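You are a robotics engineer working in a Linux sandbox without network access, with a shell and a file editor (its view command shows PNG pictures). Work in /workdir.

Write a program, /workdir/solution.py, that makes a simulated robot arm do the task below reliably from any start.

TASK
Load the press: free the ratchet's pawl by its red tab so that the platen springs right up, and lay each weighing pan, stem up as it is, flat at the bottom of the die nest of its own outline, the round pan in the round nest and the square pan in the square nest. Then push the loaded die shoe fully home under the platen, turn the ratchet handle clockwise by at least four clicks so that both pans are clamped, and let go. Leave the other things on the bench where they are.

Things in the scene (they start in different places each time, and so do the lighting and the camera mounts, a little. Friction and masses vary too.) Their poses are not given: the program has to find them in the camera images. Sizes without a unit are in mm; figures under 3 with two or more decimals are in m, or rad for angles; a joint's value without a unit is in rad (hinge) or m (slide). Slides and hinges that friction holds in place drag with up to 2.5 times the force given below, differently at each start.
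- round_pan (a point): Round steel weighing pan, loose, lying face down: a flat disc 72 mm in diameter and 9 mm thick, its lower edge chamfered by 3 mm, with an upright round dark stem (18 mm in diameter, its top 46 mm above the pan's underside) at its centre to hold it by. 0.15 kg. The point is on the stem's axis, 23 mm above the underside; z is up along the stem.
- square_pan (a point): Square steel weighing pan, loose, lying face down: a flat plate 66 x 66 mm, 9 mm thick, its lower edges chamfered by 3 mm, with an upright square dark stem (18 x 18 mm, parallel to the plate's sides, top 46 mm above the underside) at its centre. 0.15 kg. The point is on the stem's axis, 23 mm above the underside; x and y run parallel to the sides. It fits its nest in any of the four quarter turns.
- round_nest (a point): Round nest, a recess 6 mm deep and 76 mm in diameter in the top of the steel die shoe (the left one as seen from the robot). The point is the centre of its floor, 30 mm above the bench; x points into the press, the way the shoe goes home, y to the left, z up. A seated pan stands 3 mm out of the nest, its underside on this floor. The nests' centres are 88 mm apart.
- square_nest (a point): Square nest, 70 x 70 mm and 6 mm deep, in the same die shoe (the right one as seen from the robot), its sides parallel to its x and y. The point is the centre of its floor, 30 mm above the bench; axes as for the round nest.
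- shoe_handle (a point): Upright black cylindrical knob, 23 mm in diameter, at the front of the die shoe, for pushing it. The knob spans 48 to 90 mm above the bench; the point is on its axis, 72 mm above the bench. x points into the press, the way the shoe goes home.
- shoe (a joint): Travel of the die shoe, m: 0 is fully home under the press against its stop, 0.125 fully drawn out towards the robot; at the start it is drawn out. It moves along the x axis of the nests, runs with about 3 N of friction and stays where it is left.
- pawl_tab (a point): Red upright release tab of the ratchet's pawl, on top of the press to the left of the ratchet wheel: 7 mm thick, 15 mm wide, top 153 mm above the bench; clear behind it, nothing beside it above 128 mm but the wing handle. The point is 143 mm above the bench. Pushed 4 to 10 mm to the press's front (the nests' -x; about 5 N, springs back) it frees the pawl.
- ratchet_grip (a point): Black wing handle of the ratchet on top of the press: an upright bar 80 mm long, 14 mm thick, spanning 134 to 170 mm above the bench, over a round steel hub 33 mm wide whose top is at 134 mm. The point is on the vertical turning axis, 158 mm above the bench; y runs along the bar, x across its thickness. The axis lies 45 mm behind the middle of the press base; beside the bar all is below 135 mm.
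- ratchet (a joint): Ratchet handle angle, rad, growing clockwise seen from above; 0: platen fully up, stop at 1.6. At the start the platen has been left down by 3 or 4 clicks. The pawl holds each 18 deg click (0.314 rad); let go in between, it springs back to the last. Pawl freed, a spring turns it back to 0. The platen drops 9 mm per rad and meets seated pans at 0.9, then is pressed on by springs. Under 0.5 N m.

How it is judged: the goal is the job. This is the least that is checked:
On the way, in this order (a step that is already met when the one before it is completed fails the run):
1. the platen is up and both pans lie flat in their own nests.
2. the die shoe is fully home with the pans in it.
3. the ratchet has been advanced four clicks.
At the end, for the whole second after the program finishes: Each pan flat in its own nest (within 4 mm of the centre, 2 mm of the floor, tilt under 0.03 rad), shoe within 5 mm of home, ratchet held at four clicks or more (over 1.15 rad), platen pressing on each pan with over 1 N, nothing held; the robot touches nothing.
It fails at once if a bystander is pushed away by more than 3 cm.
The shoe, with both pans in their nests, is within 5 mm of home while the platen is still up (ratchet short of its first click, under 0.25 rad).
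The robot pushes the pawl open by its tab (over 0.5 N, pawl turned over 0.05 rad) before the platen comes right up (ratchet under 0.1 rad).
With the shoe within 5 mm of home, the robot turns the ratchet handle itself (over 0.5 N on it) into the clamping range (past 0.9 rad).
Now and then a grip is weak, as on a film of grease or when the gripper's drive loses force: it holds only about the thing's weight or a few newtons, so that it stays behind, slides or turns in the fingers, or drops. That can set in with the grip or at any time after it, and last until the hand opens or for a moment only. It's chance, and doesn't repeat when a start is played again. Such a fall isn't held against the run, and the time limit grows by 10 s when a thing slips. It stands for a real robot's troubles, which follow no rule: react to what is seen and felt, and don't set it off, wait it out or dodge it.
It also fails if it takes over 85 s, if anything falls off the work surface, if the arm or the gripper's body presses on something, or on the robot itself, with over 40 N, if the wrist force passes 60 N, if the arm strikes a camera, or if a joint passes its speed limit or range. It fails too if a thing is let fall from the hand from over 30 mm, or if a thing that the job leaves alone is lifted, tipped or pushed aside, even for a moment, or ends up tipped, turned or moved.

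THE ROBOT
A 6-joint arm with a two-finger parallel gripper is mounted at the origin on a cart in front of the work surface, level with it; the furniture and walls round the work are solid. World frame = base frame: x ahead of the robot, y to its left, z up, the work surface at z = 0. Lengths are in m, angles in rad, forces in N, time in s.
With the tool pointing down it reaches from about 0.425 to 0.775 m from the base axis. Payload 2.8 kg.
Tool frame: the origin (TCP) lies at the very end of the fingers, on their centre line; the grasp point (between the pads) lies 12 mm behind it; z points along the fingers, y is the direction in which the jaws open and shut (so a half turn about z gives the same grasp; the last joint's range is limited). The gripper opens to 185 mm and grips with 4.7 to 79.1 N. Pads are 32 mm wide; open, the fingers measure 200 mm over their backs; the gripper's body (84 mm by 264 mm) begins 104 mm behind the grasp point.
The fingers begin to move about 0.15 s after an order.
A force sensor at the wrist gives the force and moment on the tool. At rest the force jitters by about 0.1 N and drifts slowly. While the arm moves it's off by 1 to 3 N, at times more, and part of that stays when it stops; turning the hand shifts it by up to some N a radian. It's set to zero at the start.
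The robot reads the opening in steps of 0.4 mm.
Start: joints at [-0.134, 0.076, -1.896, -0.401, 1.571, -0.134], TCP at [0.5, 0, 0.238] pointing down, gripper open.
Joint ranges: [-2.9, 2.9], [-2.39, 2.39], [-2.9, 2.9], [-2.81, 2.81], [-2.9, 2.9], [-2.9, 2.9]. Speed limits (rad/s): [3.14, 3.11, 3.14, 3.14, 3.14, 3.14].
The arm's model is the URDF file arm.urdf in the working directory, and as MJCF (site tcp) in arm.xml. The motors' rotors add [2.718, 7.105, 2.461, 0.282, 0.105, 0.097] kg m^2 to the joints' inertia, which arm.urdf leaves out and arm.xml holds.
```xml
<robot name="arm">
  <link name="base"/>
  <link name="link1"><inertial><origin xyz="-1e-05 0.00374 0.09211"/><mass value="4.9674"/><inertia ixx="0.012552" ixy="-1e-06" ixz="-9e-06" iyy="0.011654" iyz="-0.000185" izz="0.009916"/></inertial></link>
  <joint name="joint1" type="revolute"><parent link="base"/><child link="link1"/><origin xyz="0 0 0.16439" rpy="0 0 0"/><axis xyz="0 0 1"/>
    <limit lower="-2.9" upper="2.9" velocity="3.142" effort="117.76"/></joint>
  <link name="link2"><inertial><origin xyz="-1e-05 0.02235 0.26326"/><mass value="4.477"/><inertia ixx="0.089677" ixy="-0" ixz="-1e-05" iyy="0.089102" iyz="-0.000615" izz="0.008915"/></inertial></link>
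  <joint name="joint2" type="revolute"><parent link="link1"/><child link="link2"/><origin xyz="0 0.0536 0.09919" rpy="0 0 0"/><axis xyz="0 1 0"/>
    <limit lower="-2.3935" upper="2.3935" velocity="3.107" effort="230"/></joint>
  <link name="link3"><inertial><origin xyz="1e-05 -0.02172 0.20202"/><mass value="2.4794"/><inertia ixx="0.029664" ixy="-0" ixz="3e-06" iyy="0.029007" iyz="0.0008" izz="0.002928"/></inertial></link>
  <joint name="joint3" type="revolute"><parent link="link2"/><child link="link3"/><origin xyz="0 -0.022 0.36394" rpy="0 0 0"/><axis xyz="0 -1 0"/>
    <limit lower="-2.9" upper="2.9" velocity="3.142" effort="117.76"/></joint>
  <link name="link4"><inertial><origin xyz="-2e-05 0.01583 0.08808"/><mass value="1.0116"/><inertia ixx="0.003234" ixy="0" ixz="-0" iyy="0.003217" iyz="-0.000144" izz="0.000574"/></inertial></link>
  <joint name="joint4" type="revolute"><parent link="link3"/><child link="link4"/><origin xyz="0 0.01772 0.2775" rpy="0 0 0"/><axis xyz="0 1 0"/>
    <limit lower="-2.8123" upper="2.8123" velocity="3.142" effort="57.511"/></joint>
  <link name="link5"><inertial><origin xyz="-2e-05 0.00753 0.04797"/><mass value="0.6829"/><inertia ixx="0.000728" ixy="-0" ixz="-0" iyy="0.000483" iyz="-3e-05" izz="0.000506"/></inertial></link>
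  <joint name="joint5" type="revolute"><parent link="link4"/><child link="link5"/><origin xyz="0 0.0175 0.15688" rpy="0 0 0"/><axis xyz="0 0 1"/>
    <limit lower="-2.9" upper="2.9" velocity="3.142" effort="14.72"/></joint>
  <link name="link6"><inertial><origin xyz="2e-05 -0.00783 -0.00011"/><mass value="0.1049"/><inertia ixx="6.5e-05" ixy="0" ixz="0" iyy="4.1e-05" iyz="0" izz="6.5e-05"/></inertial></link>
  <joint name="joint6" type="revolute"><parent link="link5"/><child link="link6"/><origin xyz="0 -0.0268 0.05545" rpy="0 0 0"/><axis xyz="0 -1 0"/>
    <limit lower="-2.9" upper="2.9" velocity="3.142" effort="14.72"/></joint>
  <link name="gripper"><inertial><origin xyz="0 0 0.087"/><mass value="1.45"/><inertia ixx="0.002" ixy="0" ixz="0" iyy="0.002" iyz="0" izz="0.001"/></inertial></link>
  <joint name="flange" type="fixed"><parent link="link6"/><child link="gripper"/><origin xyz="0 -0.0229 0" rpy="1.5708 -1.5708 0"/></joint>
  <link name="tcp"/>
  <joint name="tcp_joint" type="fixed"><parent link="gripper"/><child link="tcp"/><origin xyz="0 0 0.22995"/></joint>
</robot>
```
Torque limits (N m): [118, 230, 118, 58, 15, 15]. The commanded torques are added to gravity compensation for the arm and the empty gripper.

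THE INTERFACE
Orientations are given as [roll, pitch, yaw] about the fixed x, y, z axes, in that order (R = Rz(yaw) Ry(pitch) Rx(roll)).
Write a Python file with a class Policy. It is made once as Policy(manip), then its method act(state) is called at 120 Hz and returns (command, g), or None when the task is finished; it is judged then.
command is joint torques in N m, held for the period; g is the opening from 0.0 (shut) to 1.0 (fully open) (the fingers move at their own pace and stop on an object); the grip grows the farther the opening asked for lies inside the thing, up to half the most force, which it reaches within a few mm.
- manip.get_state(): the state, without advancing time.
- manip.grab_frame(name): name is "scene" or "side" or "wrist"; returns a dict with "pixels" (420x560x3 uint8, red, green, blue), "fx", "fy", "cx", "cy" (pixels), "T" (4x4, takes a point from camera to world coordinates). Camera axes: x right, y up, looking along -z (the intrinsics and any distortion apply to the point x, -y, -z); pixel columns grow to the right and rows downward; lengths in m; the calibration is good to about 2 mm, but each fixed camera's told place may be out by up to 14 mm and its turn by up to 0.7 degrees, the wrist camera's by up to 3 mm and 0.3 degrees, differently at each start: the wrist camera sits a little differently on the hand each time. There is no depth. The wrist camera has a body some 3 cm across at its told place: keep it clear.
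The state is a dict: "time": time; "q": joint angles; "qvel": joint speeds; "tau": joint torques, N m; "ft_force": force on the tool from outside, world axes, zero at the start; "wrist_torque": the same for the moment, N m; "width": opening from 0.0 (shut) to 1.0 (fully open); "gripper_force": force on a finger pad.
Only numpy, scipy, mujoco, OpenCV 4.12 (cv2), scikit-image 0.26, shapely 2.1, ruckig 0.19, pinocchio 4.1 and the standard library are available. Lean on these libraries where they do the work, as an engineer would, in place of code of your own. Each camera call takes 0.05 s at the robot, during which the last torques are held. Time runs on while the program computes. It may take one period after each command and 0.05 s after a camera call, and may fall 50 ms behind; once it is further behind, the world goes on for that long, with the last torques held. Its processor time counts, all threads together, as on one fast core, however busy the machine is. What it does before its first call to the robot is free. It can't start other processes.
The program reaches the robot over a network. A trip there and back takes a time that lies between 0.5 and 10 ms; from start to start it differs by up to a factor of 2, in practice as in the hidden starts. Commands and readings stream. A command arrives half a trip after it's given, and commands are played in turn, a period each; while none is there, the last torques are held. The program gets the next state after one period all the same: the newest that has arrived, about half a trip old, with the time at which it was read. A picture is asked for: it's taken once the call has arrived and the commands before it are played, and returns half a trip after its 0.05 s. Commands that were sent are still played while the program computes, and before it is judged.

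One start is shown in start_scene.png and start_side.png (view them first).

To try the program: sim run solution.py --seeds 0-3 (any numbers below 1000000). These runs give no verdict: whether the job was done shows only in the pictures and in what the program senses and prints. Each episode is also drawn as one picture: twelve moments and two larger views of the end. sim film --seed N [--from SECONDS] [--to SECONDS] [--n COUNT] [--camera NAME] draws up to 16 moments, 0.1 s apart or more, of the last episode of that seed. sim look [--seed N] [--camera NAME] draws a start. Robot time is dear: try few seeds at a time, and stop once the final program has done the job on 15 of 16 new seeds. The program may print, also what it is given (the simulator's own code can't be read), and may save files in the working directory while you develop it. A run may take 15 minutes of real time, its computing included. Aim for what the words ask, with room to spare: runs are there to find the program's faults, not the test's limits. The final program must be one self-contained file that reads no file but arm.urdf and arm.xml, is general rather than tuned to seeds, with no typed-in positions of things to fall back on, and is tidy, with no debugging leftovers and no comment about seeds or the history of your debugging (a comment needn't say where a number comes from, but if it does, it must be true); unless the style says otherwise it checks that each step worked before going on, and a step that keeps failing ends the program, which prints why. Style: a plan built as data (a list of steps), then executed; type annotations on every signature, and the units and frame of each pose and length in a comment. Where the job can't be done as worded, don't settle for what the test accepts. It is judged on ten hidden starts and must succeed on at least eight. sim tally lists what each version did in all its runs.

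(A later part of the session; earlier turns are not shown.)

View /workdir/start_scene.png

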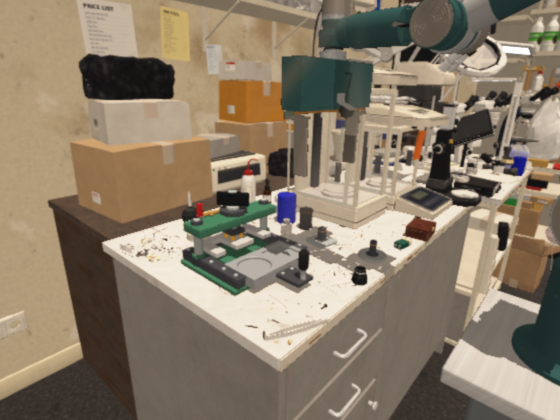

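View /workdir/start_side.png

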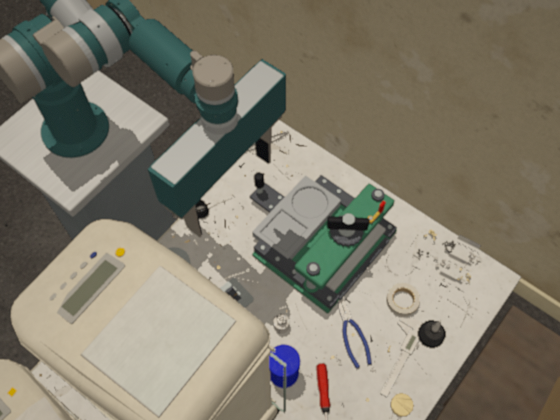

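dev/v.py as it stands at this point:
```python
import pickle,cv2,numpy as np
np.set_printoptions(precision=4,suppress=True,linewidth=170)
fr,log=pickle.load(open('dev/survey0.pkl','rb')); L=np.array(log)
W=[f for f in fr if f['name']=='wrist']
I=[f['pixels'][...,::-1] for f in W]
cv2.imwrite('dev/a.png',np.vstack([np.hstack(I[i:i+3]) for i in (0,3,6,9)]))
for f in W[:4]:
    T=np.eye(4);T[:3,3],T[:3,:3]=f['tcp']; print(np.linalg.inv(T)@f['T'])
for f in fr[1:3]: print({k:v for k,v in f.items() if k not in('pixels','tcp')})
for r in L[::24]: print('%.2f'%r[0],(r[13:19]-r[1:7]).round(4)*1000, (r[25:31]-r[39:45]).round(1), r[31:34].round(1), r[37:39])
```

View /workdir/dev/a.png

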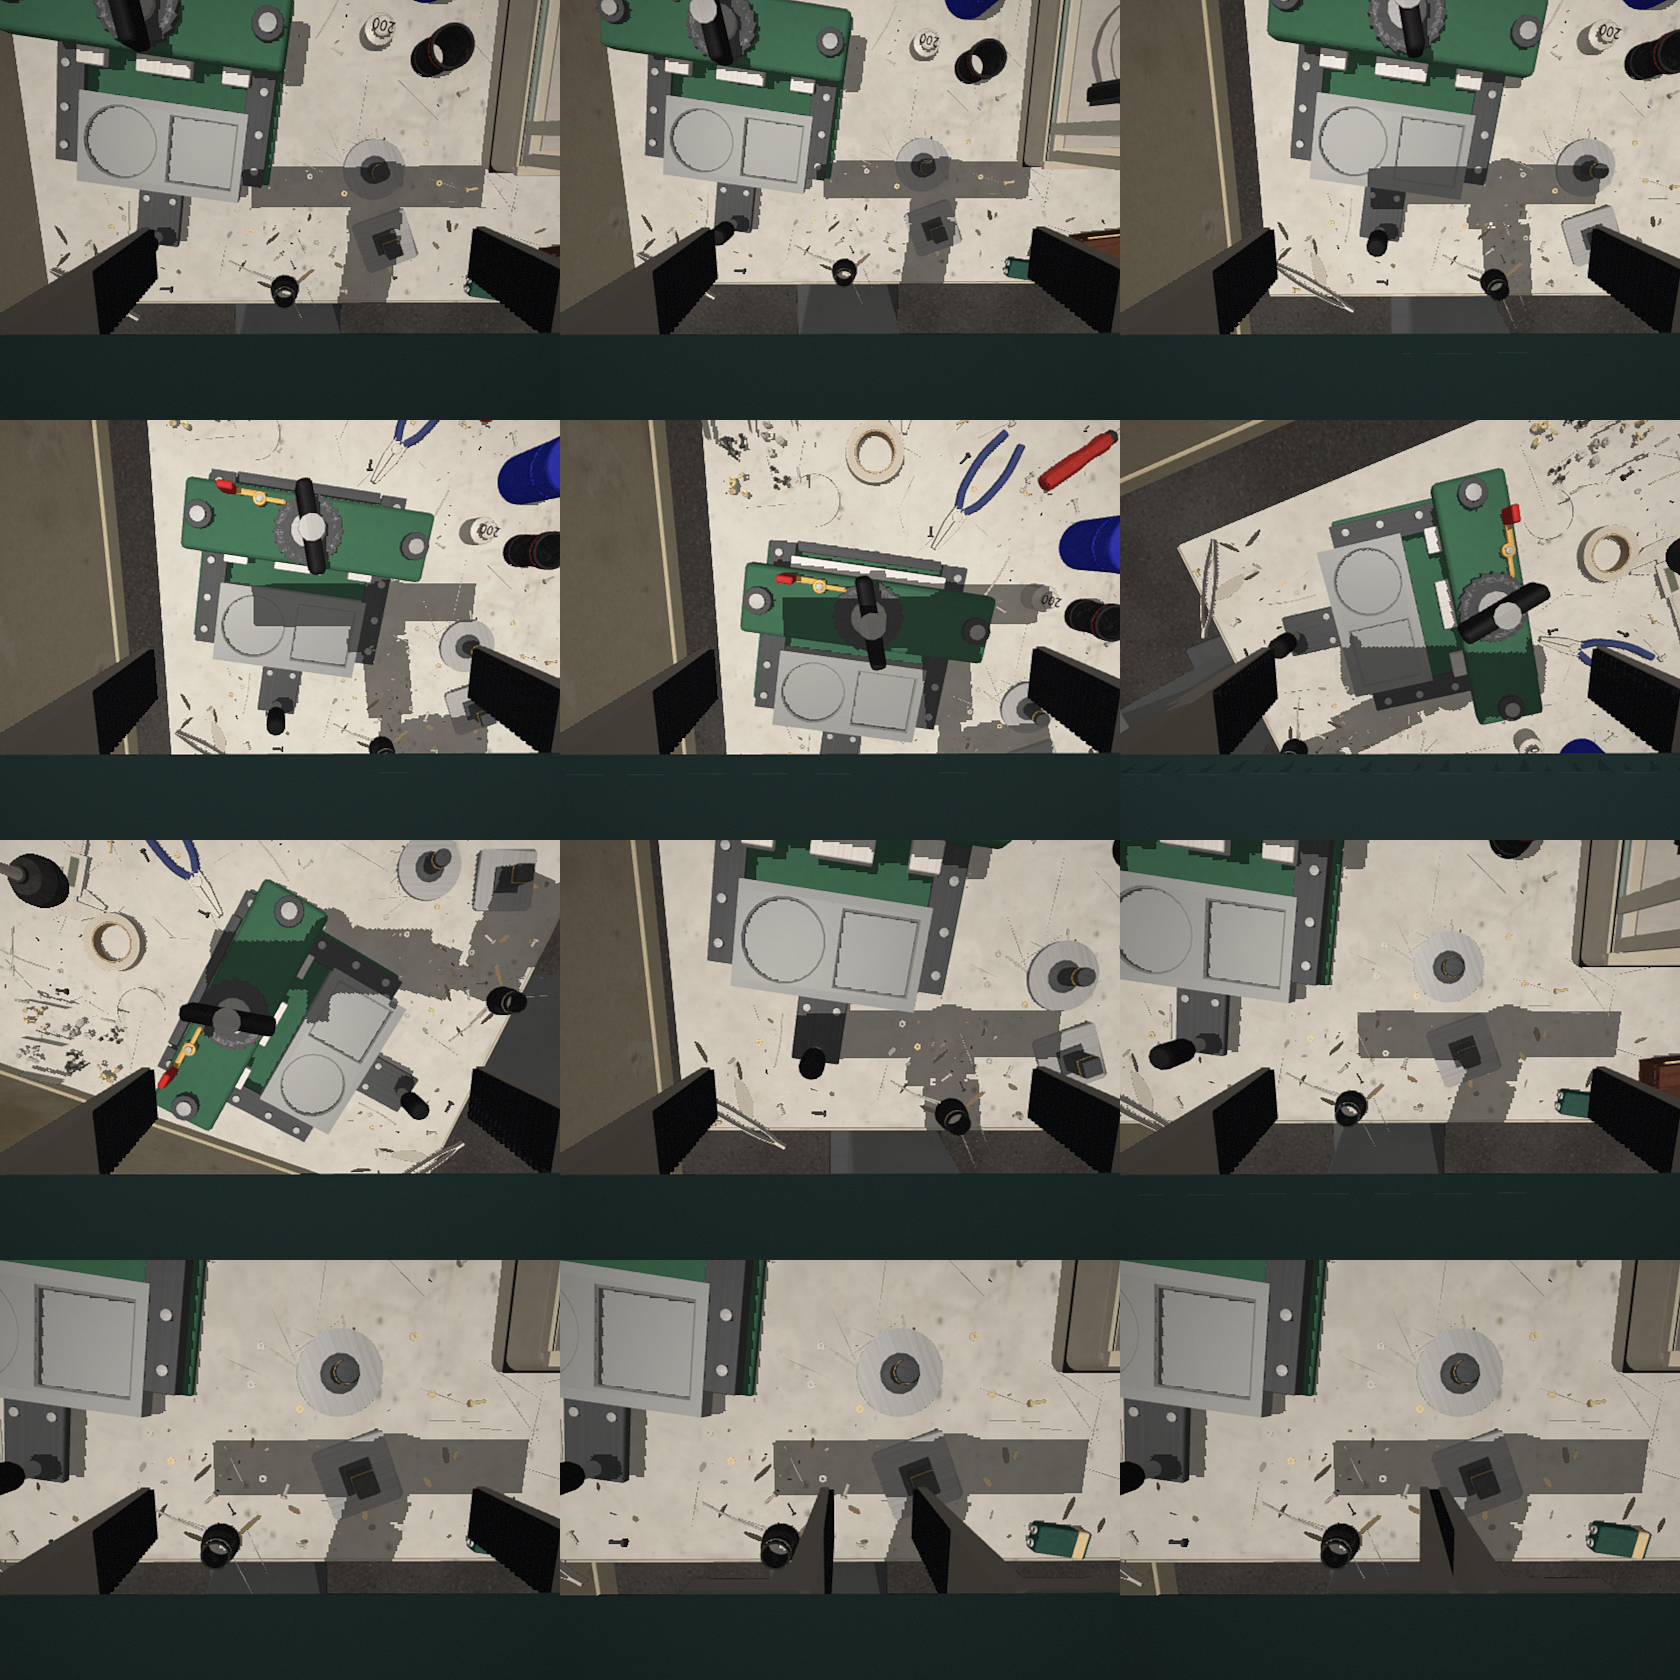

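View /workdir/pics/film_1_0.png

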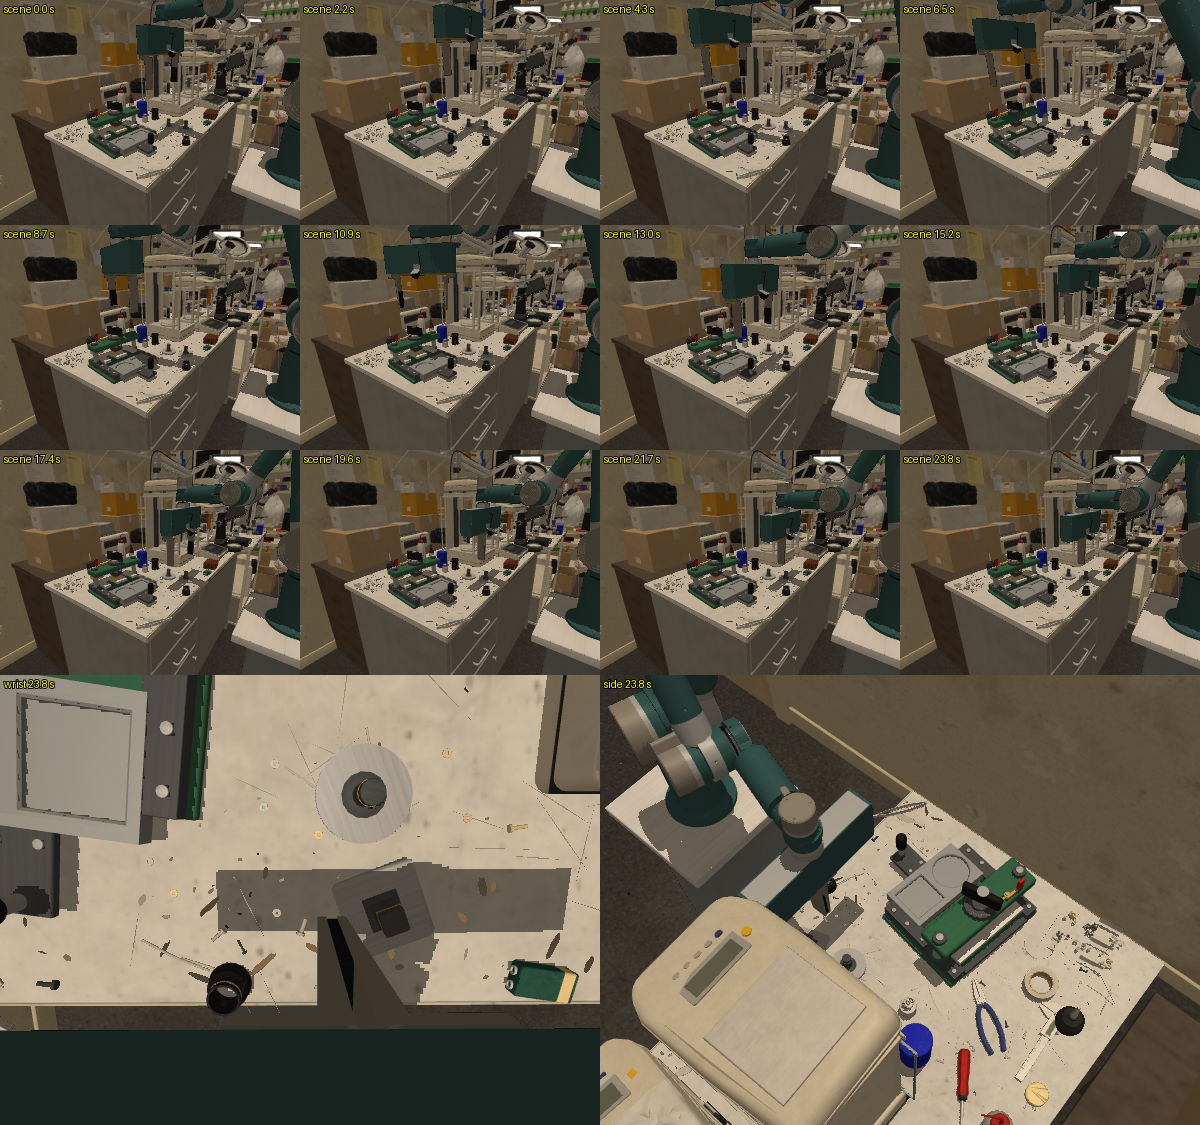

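```bash
cd /workdir; cat > dev/u.py <<'E'
import pickle,cv2,numpy as np
np.set_printoptions(precision=4,suppress=True,linewidth=170)
def proj(f,P):
    c=(P-f['T'][:3,3])@f['T'][:3,:3]
    return np.stack([f['cx']+f['fx']*c[...,0]/-c[...,2], f['cy']+f['fy']*c[...,1]/c[...,2]],-1)
def ray(f,u,v):
    return f['T'][:3,3], f['T'][:3,:3]@np.array([(u-f['cx'])/f['fx'],-(v-f['cy'])/f['fy'],-1])
def hit(f,u,v,z):
    o,d=ray(f,u,v); return o+d*(z-o[2])/d[2]
def tri(obs):
    A=np.zeros((3,3));b=np.zeros(3)
    for f,u,v in obs:
        o,d=ray(f,u,v); d=d/np.linalg.norm(d); M=np.eye(3)-np.outer(d,d); A+=M;b+=M@o
    return np.linalg.solve(A,b)
def rect(f,c,yaw,z,h=.14,res=.0004,grid=True):
    a=np.arange(h,-h,-res); X,Y=np.meshgrid(a,a,indexing='ij'); cs,sn=np.cos(yaw),np.sin(yaw)
    uv=proj(f,np.stack([c[0]+cs*X-sn*Y,c[1]+sn*X+cs*Y,0*X+z],-1)).astype('f4')
    I=cv2.remap(np.ascontiguousarray(f['pixels'][...,::-1]),uv[...,0],uv[...,1],cv2.INTER_CUBIC)
    if grid:
      for x in np.arange(-20,21):
        for y in np.arange(-20,21):
            cv2.circle(I,(round((h-y*.01)/res),round((h-x*.01)/res)),2 if x%5==0 and y%5==0 else 0,(0,0,255),-1)
    return I
E
cat > dev/v.py <<'E'
from u import *
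fr,log=pickle.load(open('dev/survey0.pkl','rb'))
W=[f for f in fr if f['name']=='wrist']
r=hit(W[7],784-560,938-840,.036); s=hit(W[7],877-560,953-840,.036); print(r,s,np.linalg.norm(r-s))
c=(r+s)/2; yaw=np.arctan2(*(r-s)[1::-1])-np.pi/2; print(c,yaw)
R=np.array([[np.cos(yaw),-np.sin(yaw),0],[np.sin(yaw),np.cos(yaw),0],[0,0,1]]);c[2]=0
for n,o in dict(boltL=[(3,198,513-420),(4,760-560,600-420),(5,1473-1120,492-420),(6,184,1108-840)],boltR=[(3,413,546-420),(4,977-560,632-420),(5,1513-1120,709-420),(6,289,911-840)],cap=[(3,311,526-420),(4,872-560,625-420),(5,1509-1120,616-420),(6,227,1021-840)],tab=[(3,225,485-420),(4,785-560,579-420),(5,1514-1120,513-420),(6,164,1080-840)]).items():
    print(n,(tri([(W[i],u,v) for i,u,v in o])-c)@R)
print('balance',hit(W[8],1580-1120,963-840,0.0),hit(W[0],490,172,0.02), 'edge',hit(W[0],300,302,0), 'loupe',hit(W[0],285,290,.03),hit(W[0],380,30,.03),hit(W[0],435,57,.0))
c2=c+R@[.16,0,0]
cv2.imwrite('dev/a.png',np.vstack([np.hstack([rect(W[7],c,yaw,.036),rect(W[5],c,yaw,.036)]),np.hstack([rect(W[3],c2,yaw,.115),rect(W[3],c2,yaw,.170)])]))
cv2.imwrite('dev/b.png',np.hstack([cv2.resize(W[9]['pixels'][50:280,270:430,::-1],None,fx=4,fy=4),cv2.resize(W[7]['pixels'][50:280,400:560,::-1],None,fx=4,fy=4),cv2.resize(W[6]['pixels'][0:230,390:550,::-1],None,fx=4,fy=4)]))
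cv2.imwrite('dev/c.png',np.hstack([cv2.resize(fr[-2]['pixels'][100:310,160:420,::-1],None,fx=4,fy=4,interpolation=2),cv2.resize(W[5]['pixels'][40:320,220:440,::-1],None,fx=3,fy=3,interpolation=2)]))
E
python dev/v.py
```

View /workdir/dev/a.png

View /workdir/dev/b.png

View /workdir/dev/c.png

```text
[0.5578 0.1937 0.036 ] [0.5443 0.1057 0.036 ] 0.08905615046755626
[0.551  0.1497 0.036 ] -0.15251313083365736
boltL [0.1171 0.1037 0.1347]
boltR [ 0.1187 -0.0989  0.1362]
cap [0.1183 0.002  0.18  ]
tab [0.1421 0.0788 0.1576]
balance [ 0.5266 -0.2293  0.    ] [ 0.5206 -0.2217  0.02  ] edge [ 0.3486 -0.0048  0.    ] loupe [0.379  0.0149 0.03  ] [ 0.6699 -0.0839  0.03  ] [ 0.6489 -0.1551  0.    ]
```

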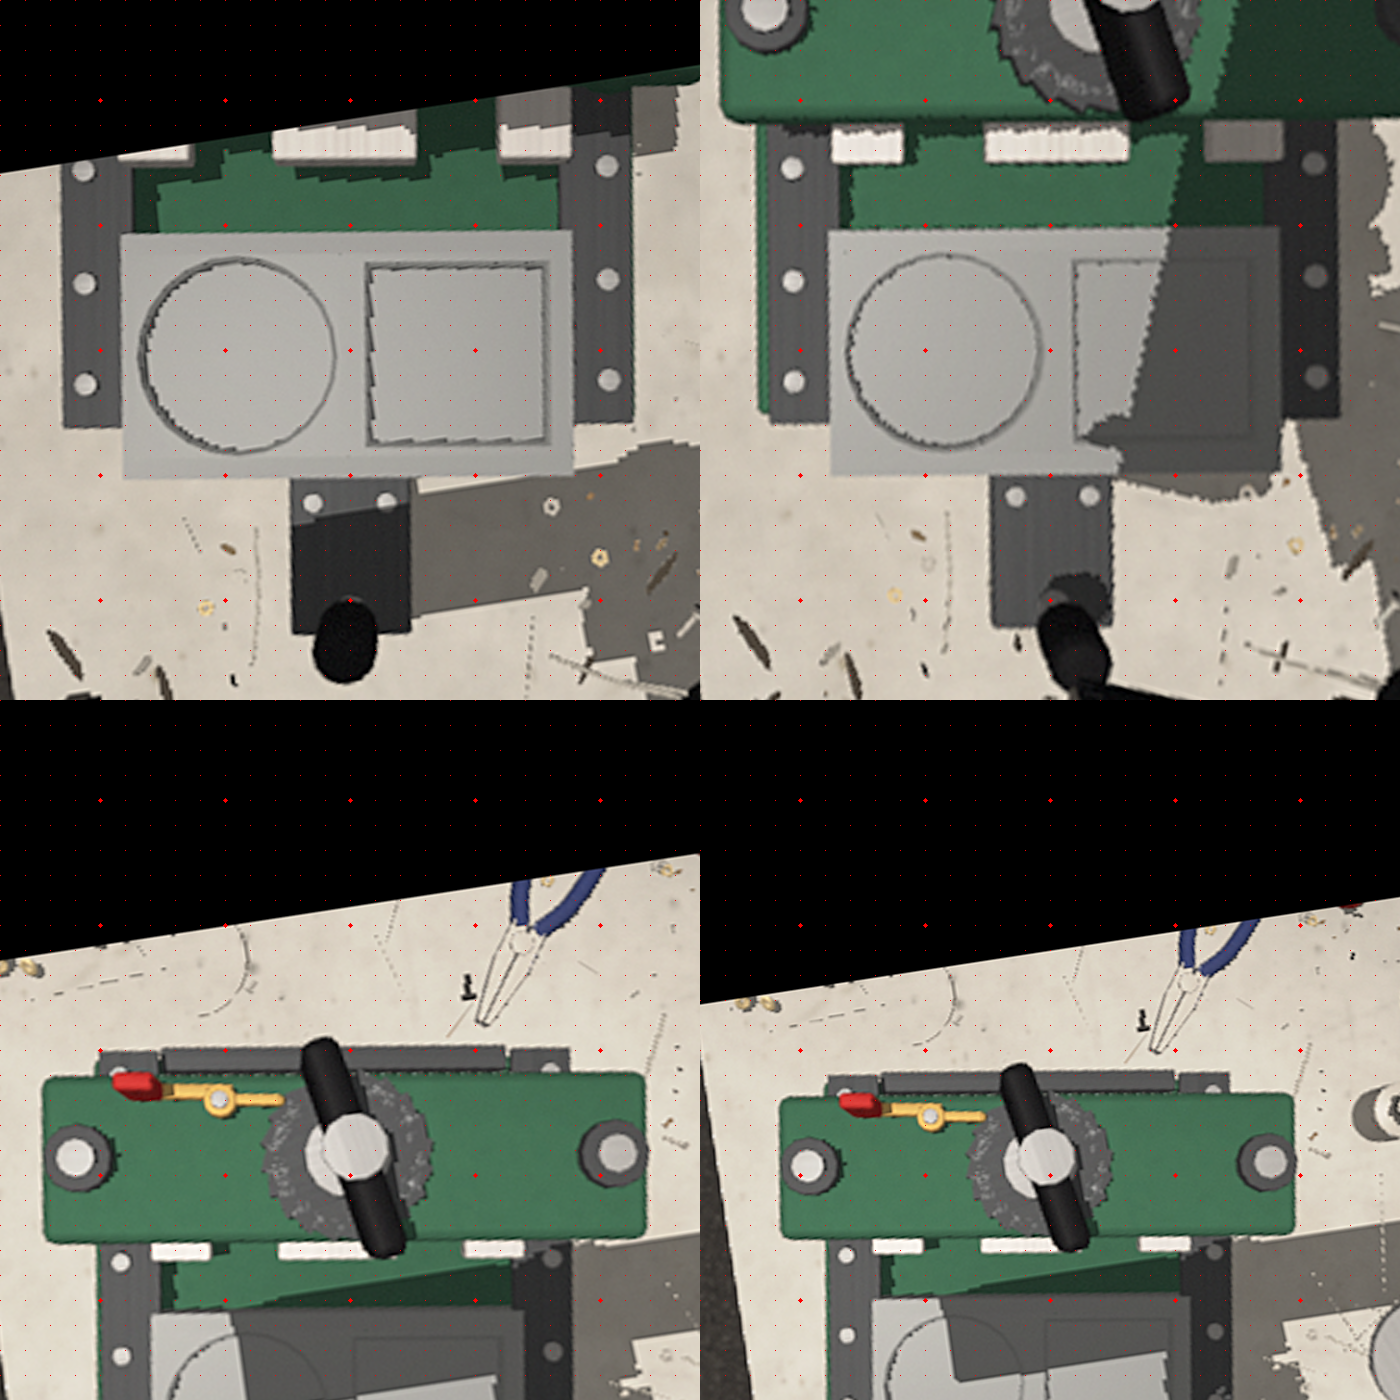

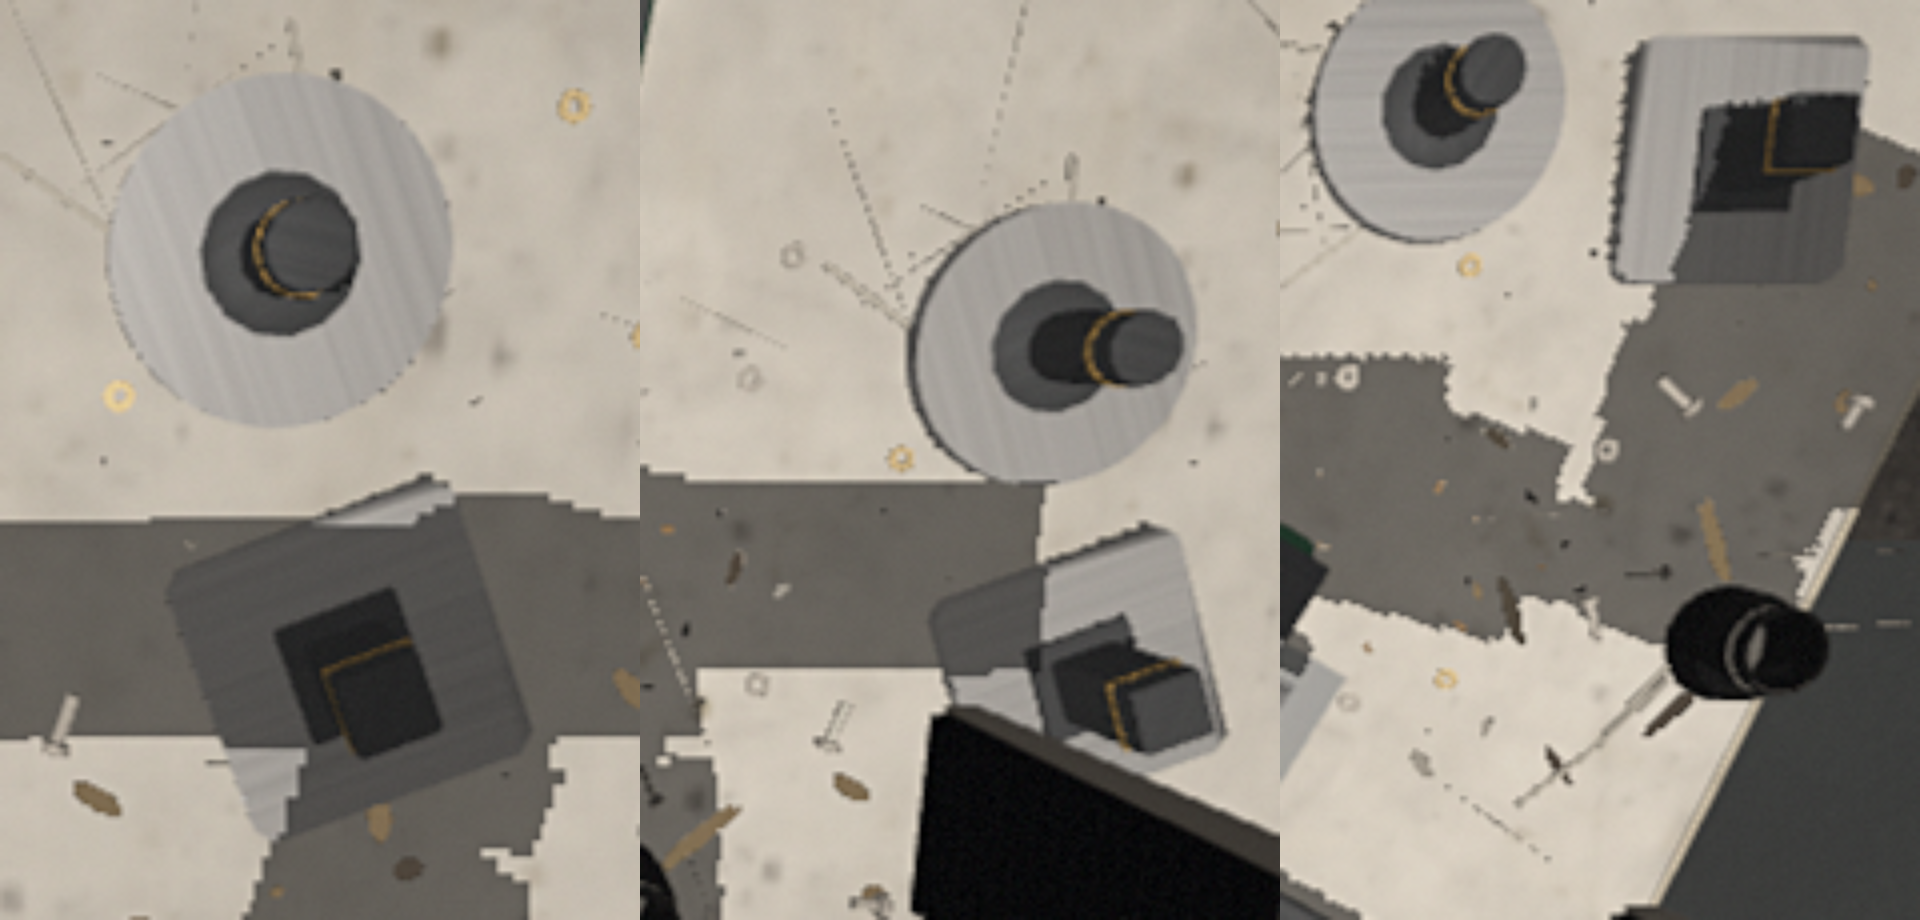

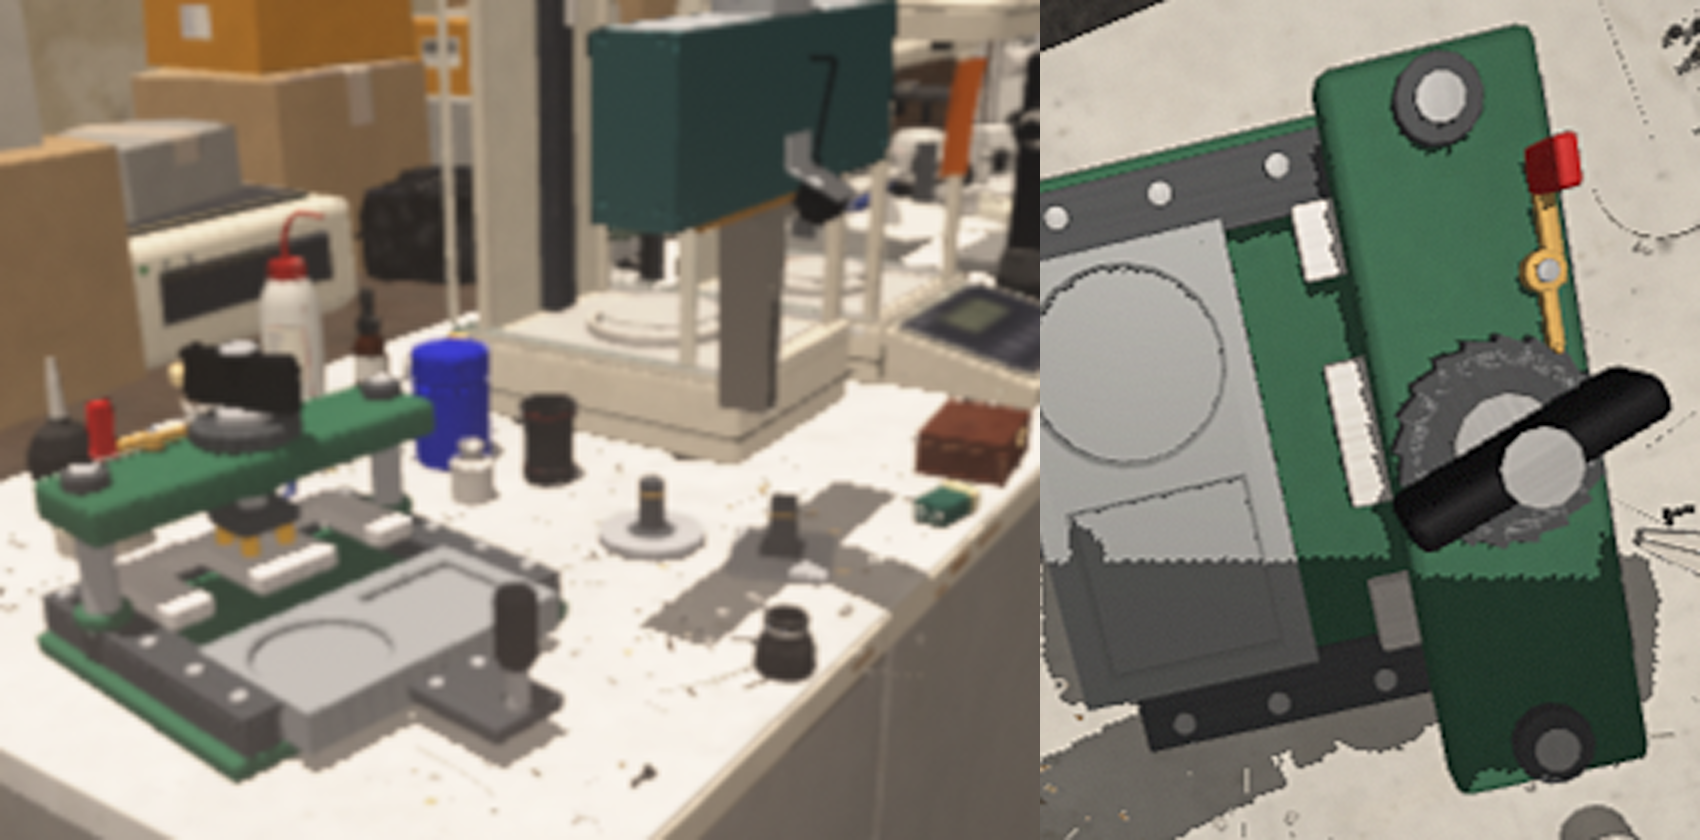

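```bash
cd /workdir; cat > dev/cal.py <<'E'
from u import *
from scipy.optimize import least_squares
from scipy.spatial.transform import Rotation as Ro
fr,log=pickle.load(open('dev/survey0.pkl','rb'))
W=[f for f in fr if f['name']=='wrist'][:10]
for f in W:
    f['g']=cv2.GaussianBlur(f['pixels'].astype('f4').mean(2),(0,0),.7)
    m=np.ones((420,560),'u1'); m[325:]=0; cv2.fillPoly(m,[np.array([[150,222],[163,225],[163,330],[0,330],[0,305]]),np.array([[465,222],[490,222],[560,250],[560,330],[462,330]])],0); f['m']=m
F={}  # name: kind, params, polarity(+1 bright inside)
for i,x in enumerate((-.0125,.0275,.0725)):
    F['L%d'%i]=('c',[x,.104,.04,.0045],1);F['R%d'%i]=('c',[x,-.104,.04,.0045],1)
F['tL']=('c',[-.061,.015,.03,.004],1);F['tR']=('c',[-.061,-.015,.03,.004],1)
F['bL']=('c',[.117,.103,.133,.007],1);F['bR']=('c',[.118,-.100,.134,.007],1);F['cap']=('c',[.118,.001,.177,.011],1)
F['shoe']=('r',[-.001,0,.036,.049,.09,0],0);F['rn']=('c',[0,.044,.036,.039],-1);F['sn']=('r',[0,-.044,.036,.036,.036,0],-1)
F['bridge']=('r',[.118,.001,.115,.033,.12,0],0);F['tongue']=('r',[-.081,0,.03,.031,.024,0],-1)
c=np.array([.5505,.1505,0]);yaw=-.147;Rz=Ro.from_euler('z',yaw).as_matrix()
a=(hit(W[9],340,112,.009)-c)@Rz;b=(hit(W[9],357,214,.009)-c)@Rz
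F['rp']=('c',[*a,.036],-1);F['rc']=('c',[*a,.0165],-1);F['sp']=('r',[*b,.033,.033,.5],-1);F['sc']=('r',[*b,.0135,.0135,.5],-1)
def pts(k,p):
    if k=='c':
        t=np.arange(32)*np.pi/16;n=np.c_[np.cos(t),np.sin(t),0*t];P=p[:3]+p[3]*n
    else:
        s=np.linspace(-.8,.8,12);o=np.ones(12);z=0*o
        P=np.r_[np.c_[o,s,z],np.c_[-o,s,z],np.c_[s,o,z],np.c_[s,-o,z]]*[p[3],p[4],0];n=np.repeat([[1,0,0],[-1,0,0],[0,1,0],[0,-1,0]],12,0)
        r=Ro.from_euler('z',p[5]).as_matrix();P=P@r.T+p[:3];n=n@r.T
    return P@Rz.T+c,n@Rz.T
def allp(x):
    i=10;P=[];N=[];S=[]
    for k,p,s in F.values():
        a,b=pts(k,x[i:i+len(p)]);i+=len(p);P+=[a];N+=[b];S+=[s]*len(a)
    return np.vstack(P),np.vstack(N),np.array(S)
def pr(f,x,P):
    R=f['T'][:3,:3];q=(P-f['T'][:3,3]-R@x[:3])@(R@Ro.from_rotvec(x[3:6]).as_matrix())
    n=np.c_[q[:,0],-q[:,1]]/-q[:,2:];n=n*(1+x[7]*(n**2).sum(1,keepdims=True))
    return n*f['fx']*(1+x[6])+[f['cx']+x[8],f['cy']+x[9]]
import sys
x=np.r_[np.zeros(10),np.concatenate([p for k,p,s in F.values()])];x0=x.copy()
for sig,Rs in (([.003]*3+[.005]*3+[.01,.05,2,2],(5,3,2,2)),([.003]*3+[.005]*3+[1e-6,1e-6,1e-4,1e-4],(2,))):
  for R in Rs:
    P,N,S=allp(x);O=[]
    for f in W:
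        u=pr(f,x,P);n=pr(f,x,P+N*1e-4)-u;n/=np.linalg.norm(n,axis=1,keepdims=True)
        s=np.arange(-R-.5,R+.6,.25);q=(u[:,None]+n[:,None]*s[:,None]).astype('f4')
        I=cv2.remap(f['g'],q[...,0],q[...,1],cv2.INTER_CUBIC);ok=cv2.remap(f['m'],q[...,0],q[...,1],0).all(1)
        g=I[:,:-4]-I[:,4:];g=np.where(S[:,None]==0,abs(g),g*S[:,None]);j=g.argmax(1);ok&=(g.max(1)>3)&(j>0)&(j<g.shape[1]-1)
        O.append((ok,(u+n*s[j+2,None])[ok],n[ok]))
    def res(x):
        P=allp(x)[0];return np.r_[np.concatenate([((pr(f,x,P[ok])-u)*n).sum(1) for f,(ok,u,n) in zip(W,O)]),x[:10]/sig*.3,(x-x0)[10:]*2]
    x[6:10]=np.clip(x[6:10],-np.array(sig[6:])*.1,np.array(sig[6:])*.1)
    r=least_squares(res,x,loss='soft_l1',f_scale=.3,x_scale='jac',max_nfev=25);x=r.x
  print('cam',x[:10],np.median(abs(r.fun)),r.cost);i=10
  for n,(k,p,s) in F.items(): print(n,(x[i:i+len(p)]*1000).round(1));i+=len(p)
P=allp(x)[0];I=[]
for f in W[2:8]:
    im=cv2.resize(f['pixels'][:335,:,::-1],None,fx=1.6,fy=1.6)
    for u in pr(f,x,P): cv2.circle(im,tuple(((u+.5)*1.6).astype(int)),0,(0,0,255),-1)
    I.append(im)
cv2.imwrite('dev/a.png',np.vstack([np.hstack(I[i:i+2]) for i in (0,2,4)]))
for f in W:
    D=np.eye(4);D[:3,3]=x[:3];D[:3,:3]=Ro.from_rotvec(x[3:6]).as_matrix();f['T']=f['T']@D
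print('tab',(tri([(W[i],u,v) for i,u,v in [(3,225,485-420),(4,785-560,579-420),(5,1516-1120,512-420),(6,163,1081-840)]])-c)@Rz)
print('knob',[(hit(W[i],u,v,.088)-c)@Rz for i,u,v in [(2,257,246),(3,276,305),(7,251,226),(8,41,215)]])
cv2.imwrite('dev/b.png',np.hstack([cv2.resize(f['pixels'][...,::-1],None,fx=1.7,fy=1.7,interpolation=2) for f in fr[-2:]]))
for z in (.3,.35,.4,.45): print(z,hit(fr[-1],138,222,z),hit(fr[-1],275,325,z))
E
time python dev/cal.py
```

View /workdir/dev/a.png

View /workdir/dev/b.png

```text
cam [-0.0009  0.0025  0.0003  0.0018 -0.0033 -0.0025 -0.0008  0.0033 -0.128  -0.4615] 0.18988424137200513 182.0859641046737
L0 [ -9.5 104.4  38.3   4.2]
R0 [  -9.  -103.6   38.3    4.3]
L1 [ 30.5 104.4  38.4   4.1]
R1 [  31.  -103.6   38.2    4.3]
L2 [ 75.5 104.6  38.3   4.2]
R2 [  75.9 -103.5   38.4    4.2]
tL [-58.5  15.3  27.3   3.7]
tR [-58.3 -14.8  27.5   3.7]
bL [120.6 105.6 127.3   7.1]
bR [ 121.  -104.5  127.2    7.2]
cap [120.8   0.4 172.2  11.2]
shoe [ 1.7  0.3 36.8 49.  90.1  2.2]
rn [ 1.7 44.3 35.8 39.8]
sn [  1.8 -43.6  35.7  37.   37.    2.9]
bridge [120.9   0.2 109.2  35.  123.    0.8]
tongue [-81.5  -0.3  23.5  31.9  25.6   3.6]
rp [  10.4 -242.4    6.2   36.9]
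rc [  10.2 -242.4    9.5   16.6]
sp [ -74.9 -274.5    4.3   34.4   33.9  515.2]
sc [ -74.6 -274.    10.2   14.3   14.2  519.3]
cam [-0.001   0.0025  0.001   0.0004 -0.0038 -0.0025 -0.      0.      0.      0.    ] 0.17171503355712037 183.48171514926682
L0 [ -9.5 104.3  39.    4.1]
R0 [  -9.  -103.6   38.8    4.3]
L1 [ 30.5 104.4  39.2   4.1]
R1 [  31.  -103.6   38.8    4.2]
L2 [ 75.5 104.5  39.2   4.2]
R2 [  75.9 -103.5   39.     4.2]
tL [-58.4  15.3  28.1   3.7]
tR [-58.3 -14.8  28.3   3.7]
bL [120.6 105.5 128.1   7.1]
bR [ 121.  -104.5  127.8    7.2]
cap [120.8   0.5 172.8  11.2]
shoe [ 1.7  0.3 37.4 49.  90.   2. ]
rn [ 1.7 44.2 36.5 39.7]
sn [  1.8 -43.6  36.3  37.   37.    2.2]
bridge [120.9   0.2 109.8  35.  122.9   0.7]
tongue [-81.4  -0.4  24.4  31.9  25.6   3.3]
rp [  10.5 -242.3    7.1   36.9]
rc [  10.2 -242.3   10.5   16.6]
sp [ -74.7 -274.4    5.6   34.4   33.9  515.5]
sc [ -74.4 -273.7   11.7   14.3   14.2  520. ]
tab [0.1463 0.0787 0.1528]
knob [array([-0.1023, -0.0008,  0.088 ]), array([-0.1013, -0.0004,  0.088 ]), array([-0.1022, -0.    ,  0.088 ]), array([-0.1013,  0.0002,  0.088 ])]
0.3 [ 0.4356 -0.1786  0.3   ] [ 0.7234 -0.1679  0.3   ]
0.35 [ 0.461  -0.1899  0.35  ] [ 0.7342 -0.1797  0.35  ]
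0.4 [ 0.4865 -0.2011  0.4   ] [ 0.745  -0.1915  0.4   ]
0.45 [ 0.5119 -0.2124  0.45  ] [ 0.7559 -0.2033  0.45  ]

real	0m17.155s
user	0m46.500s
sys	0m1.366s
```

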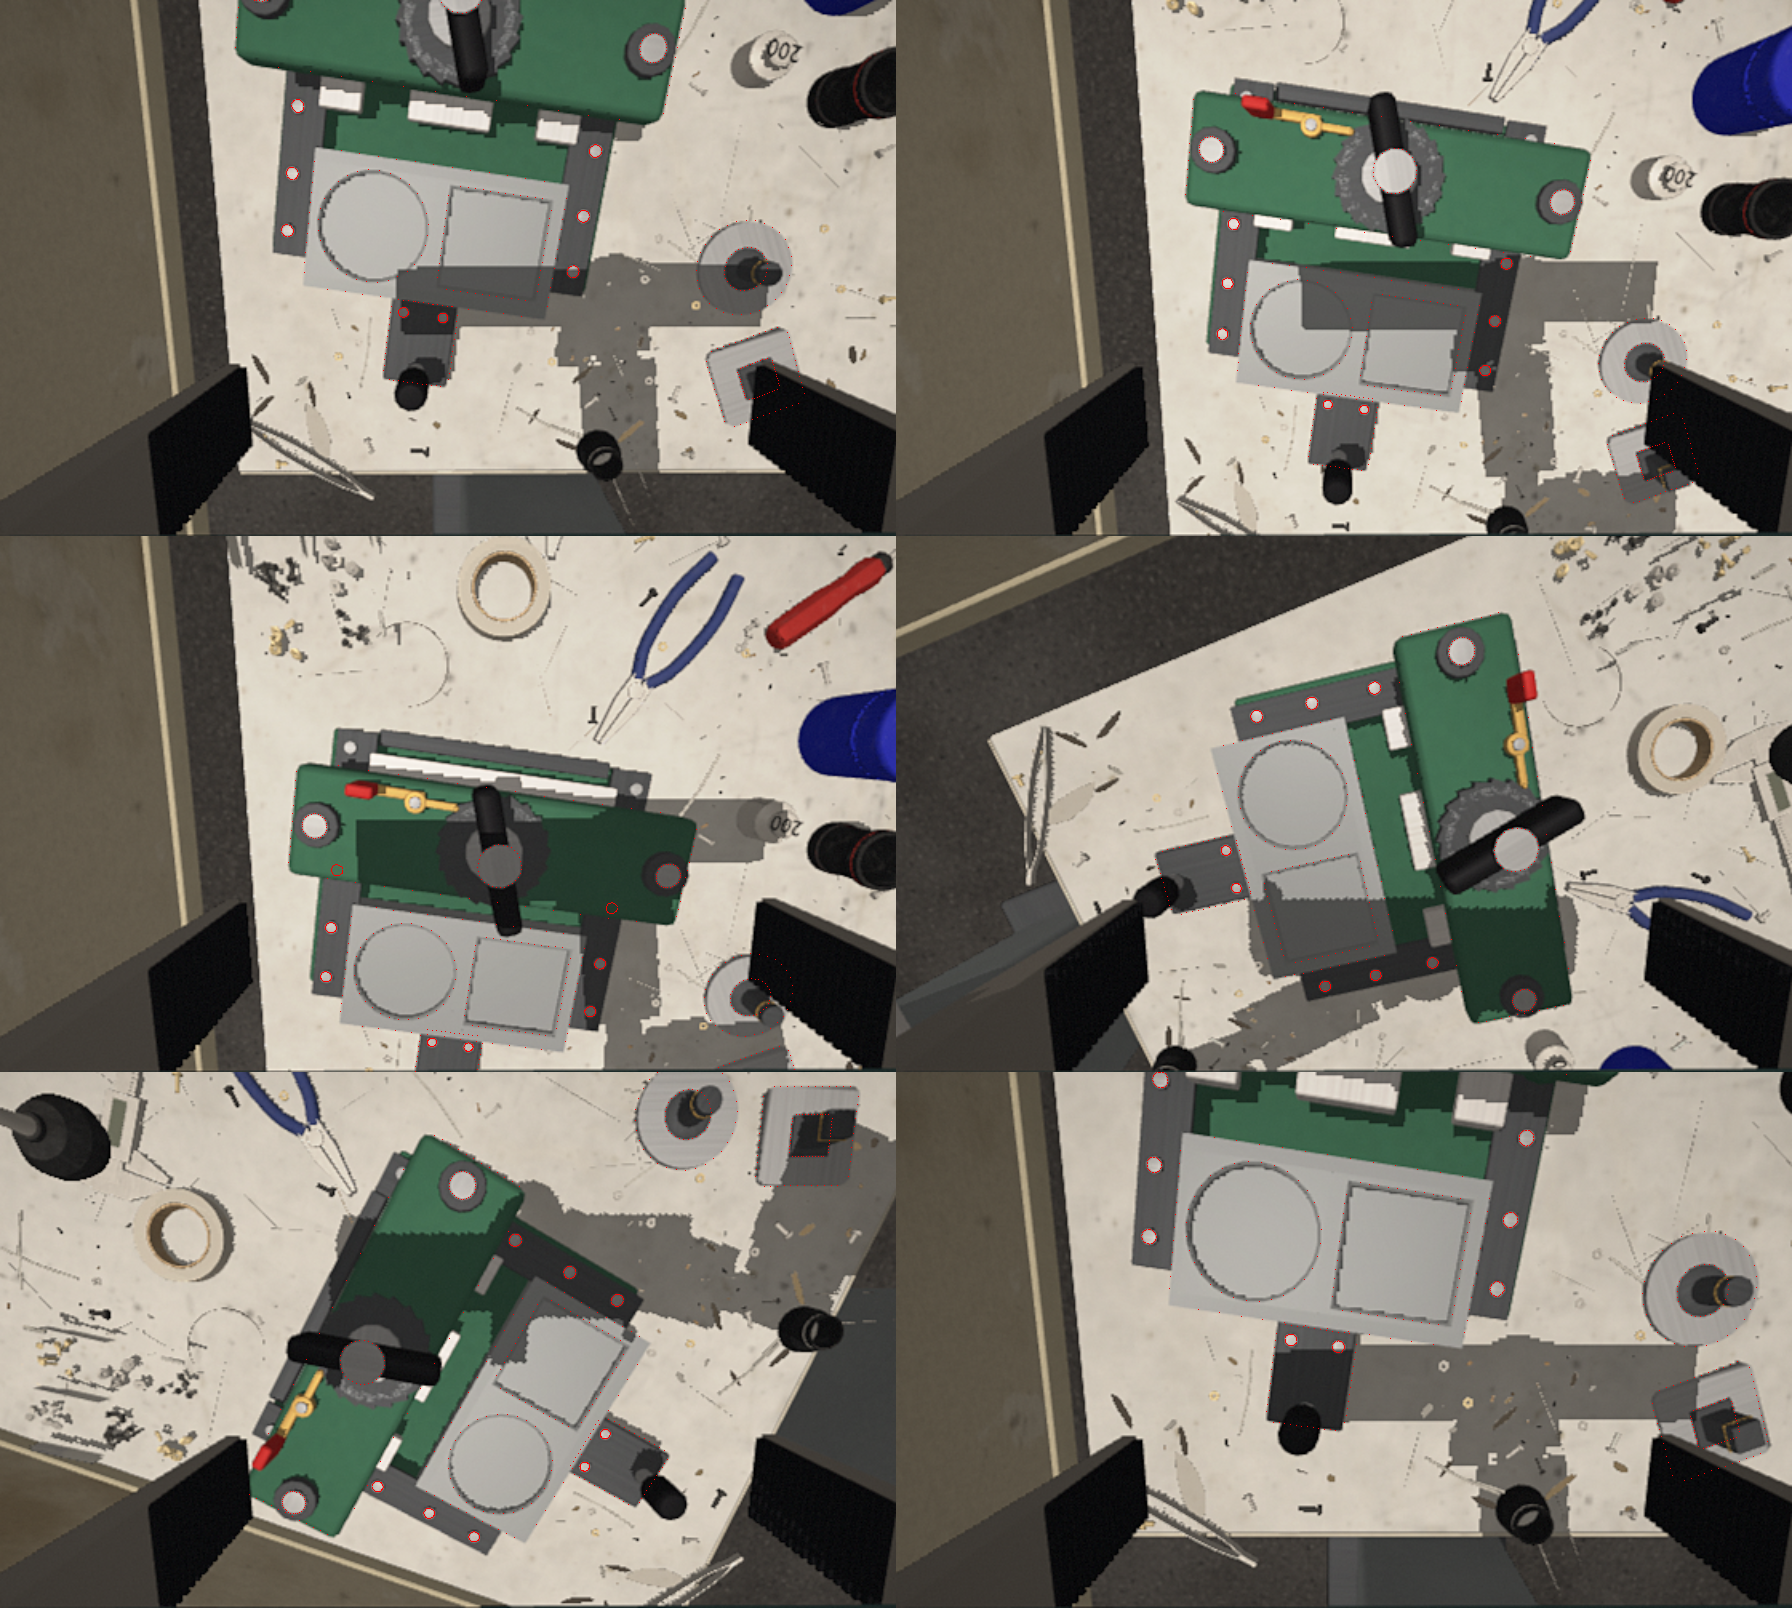

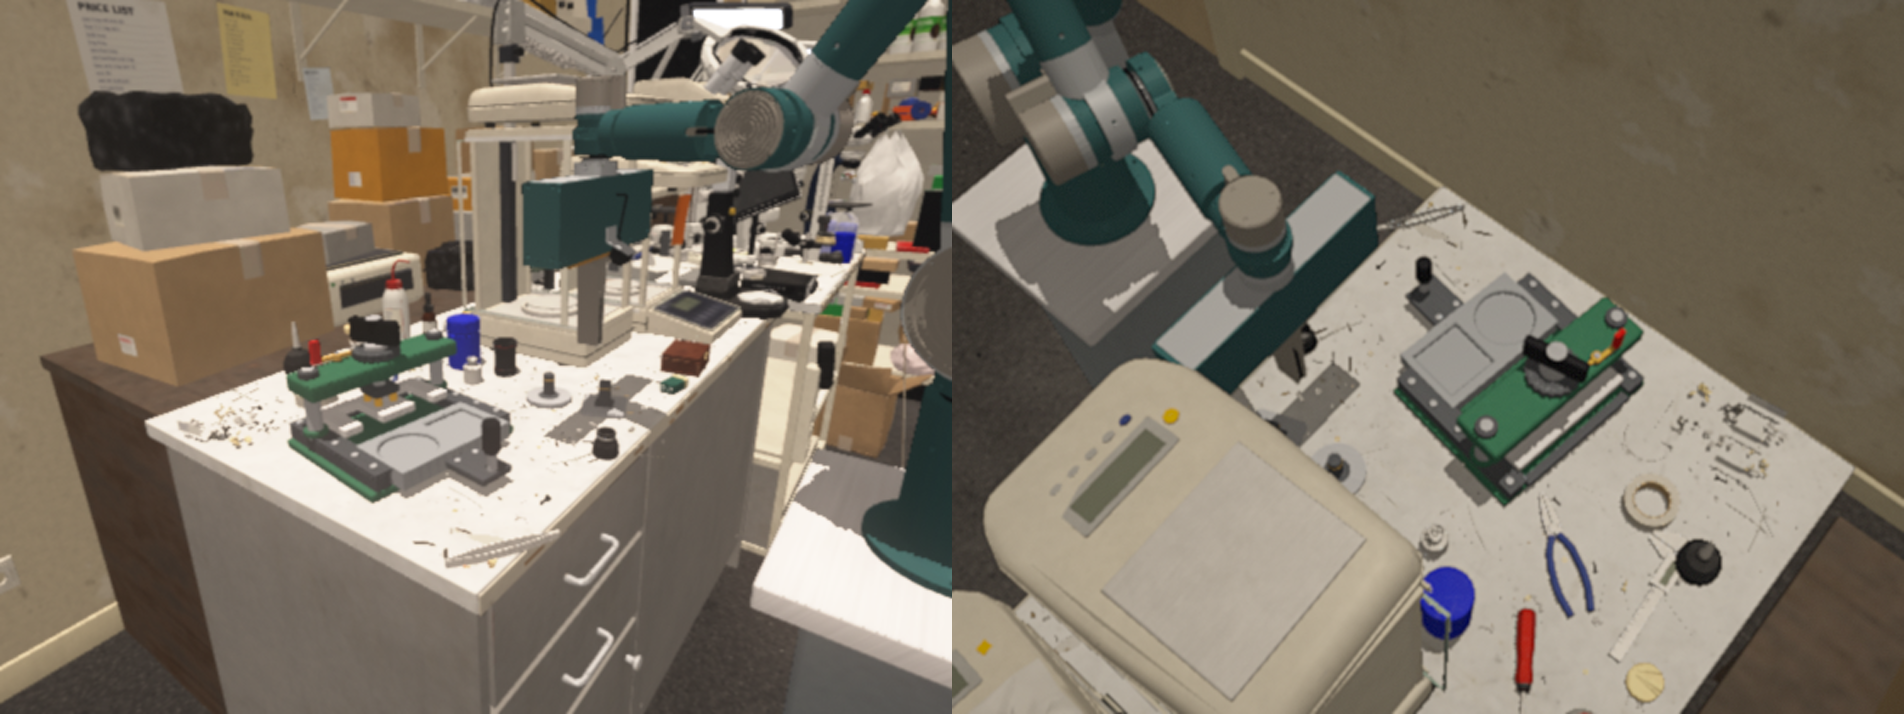

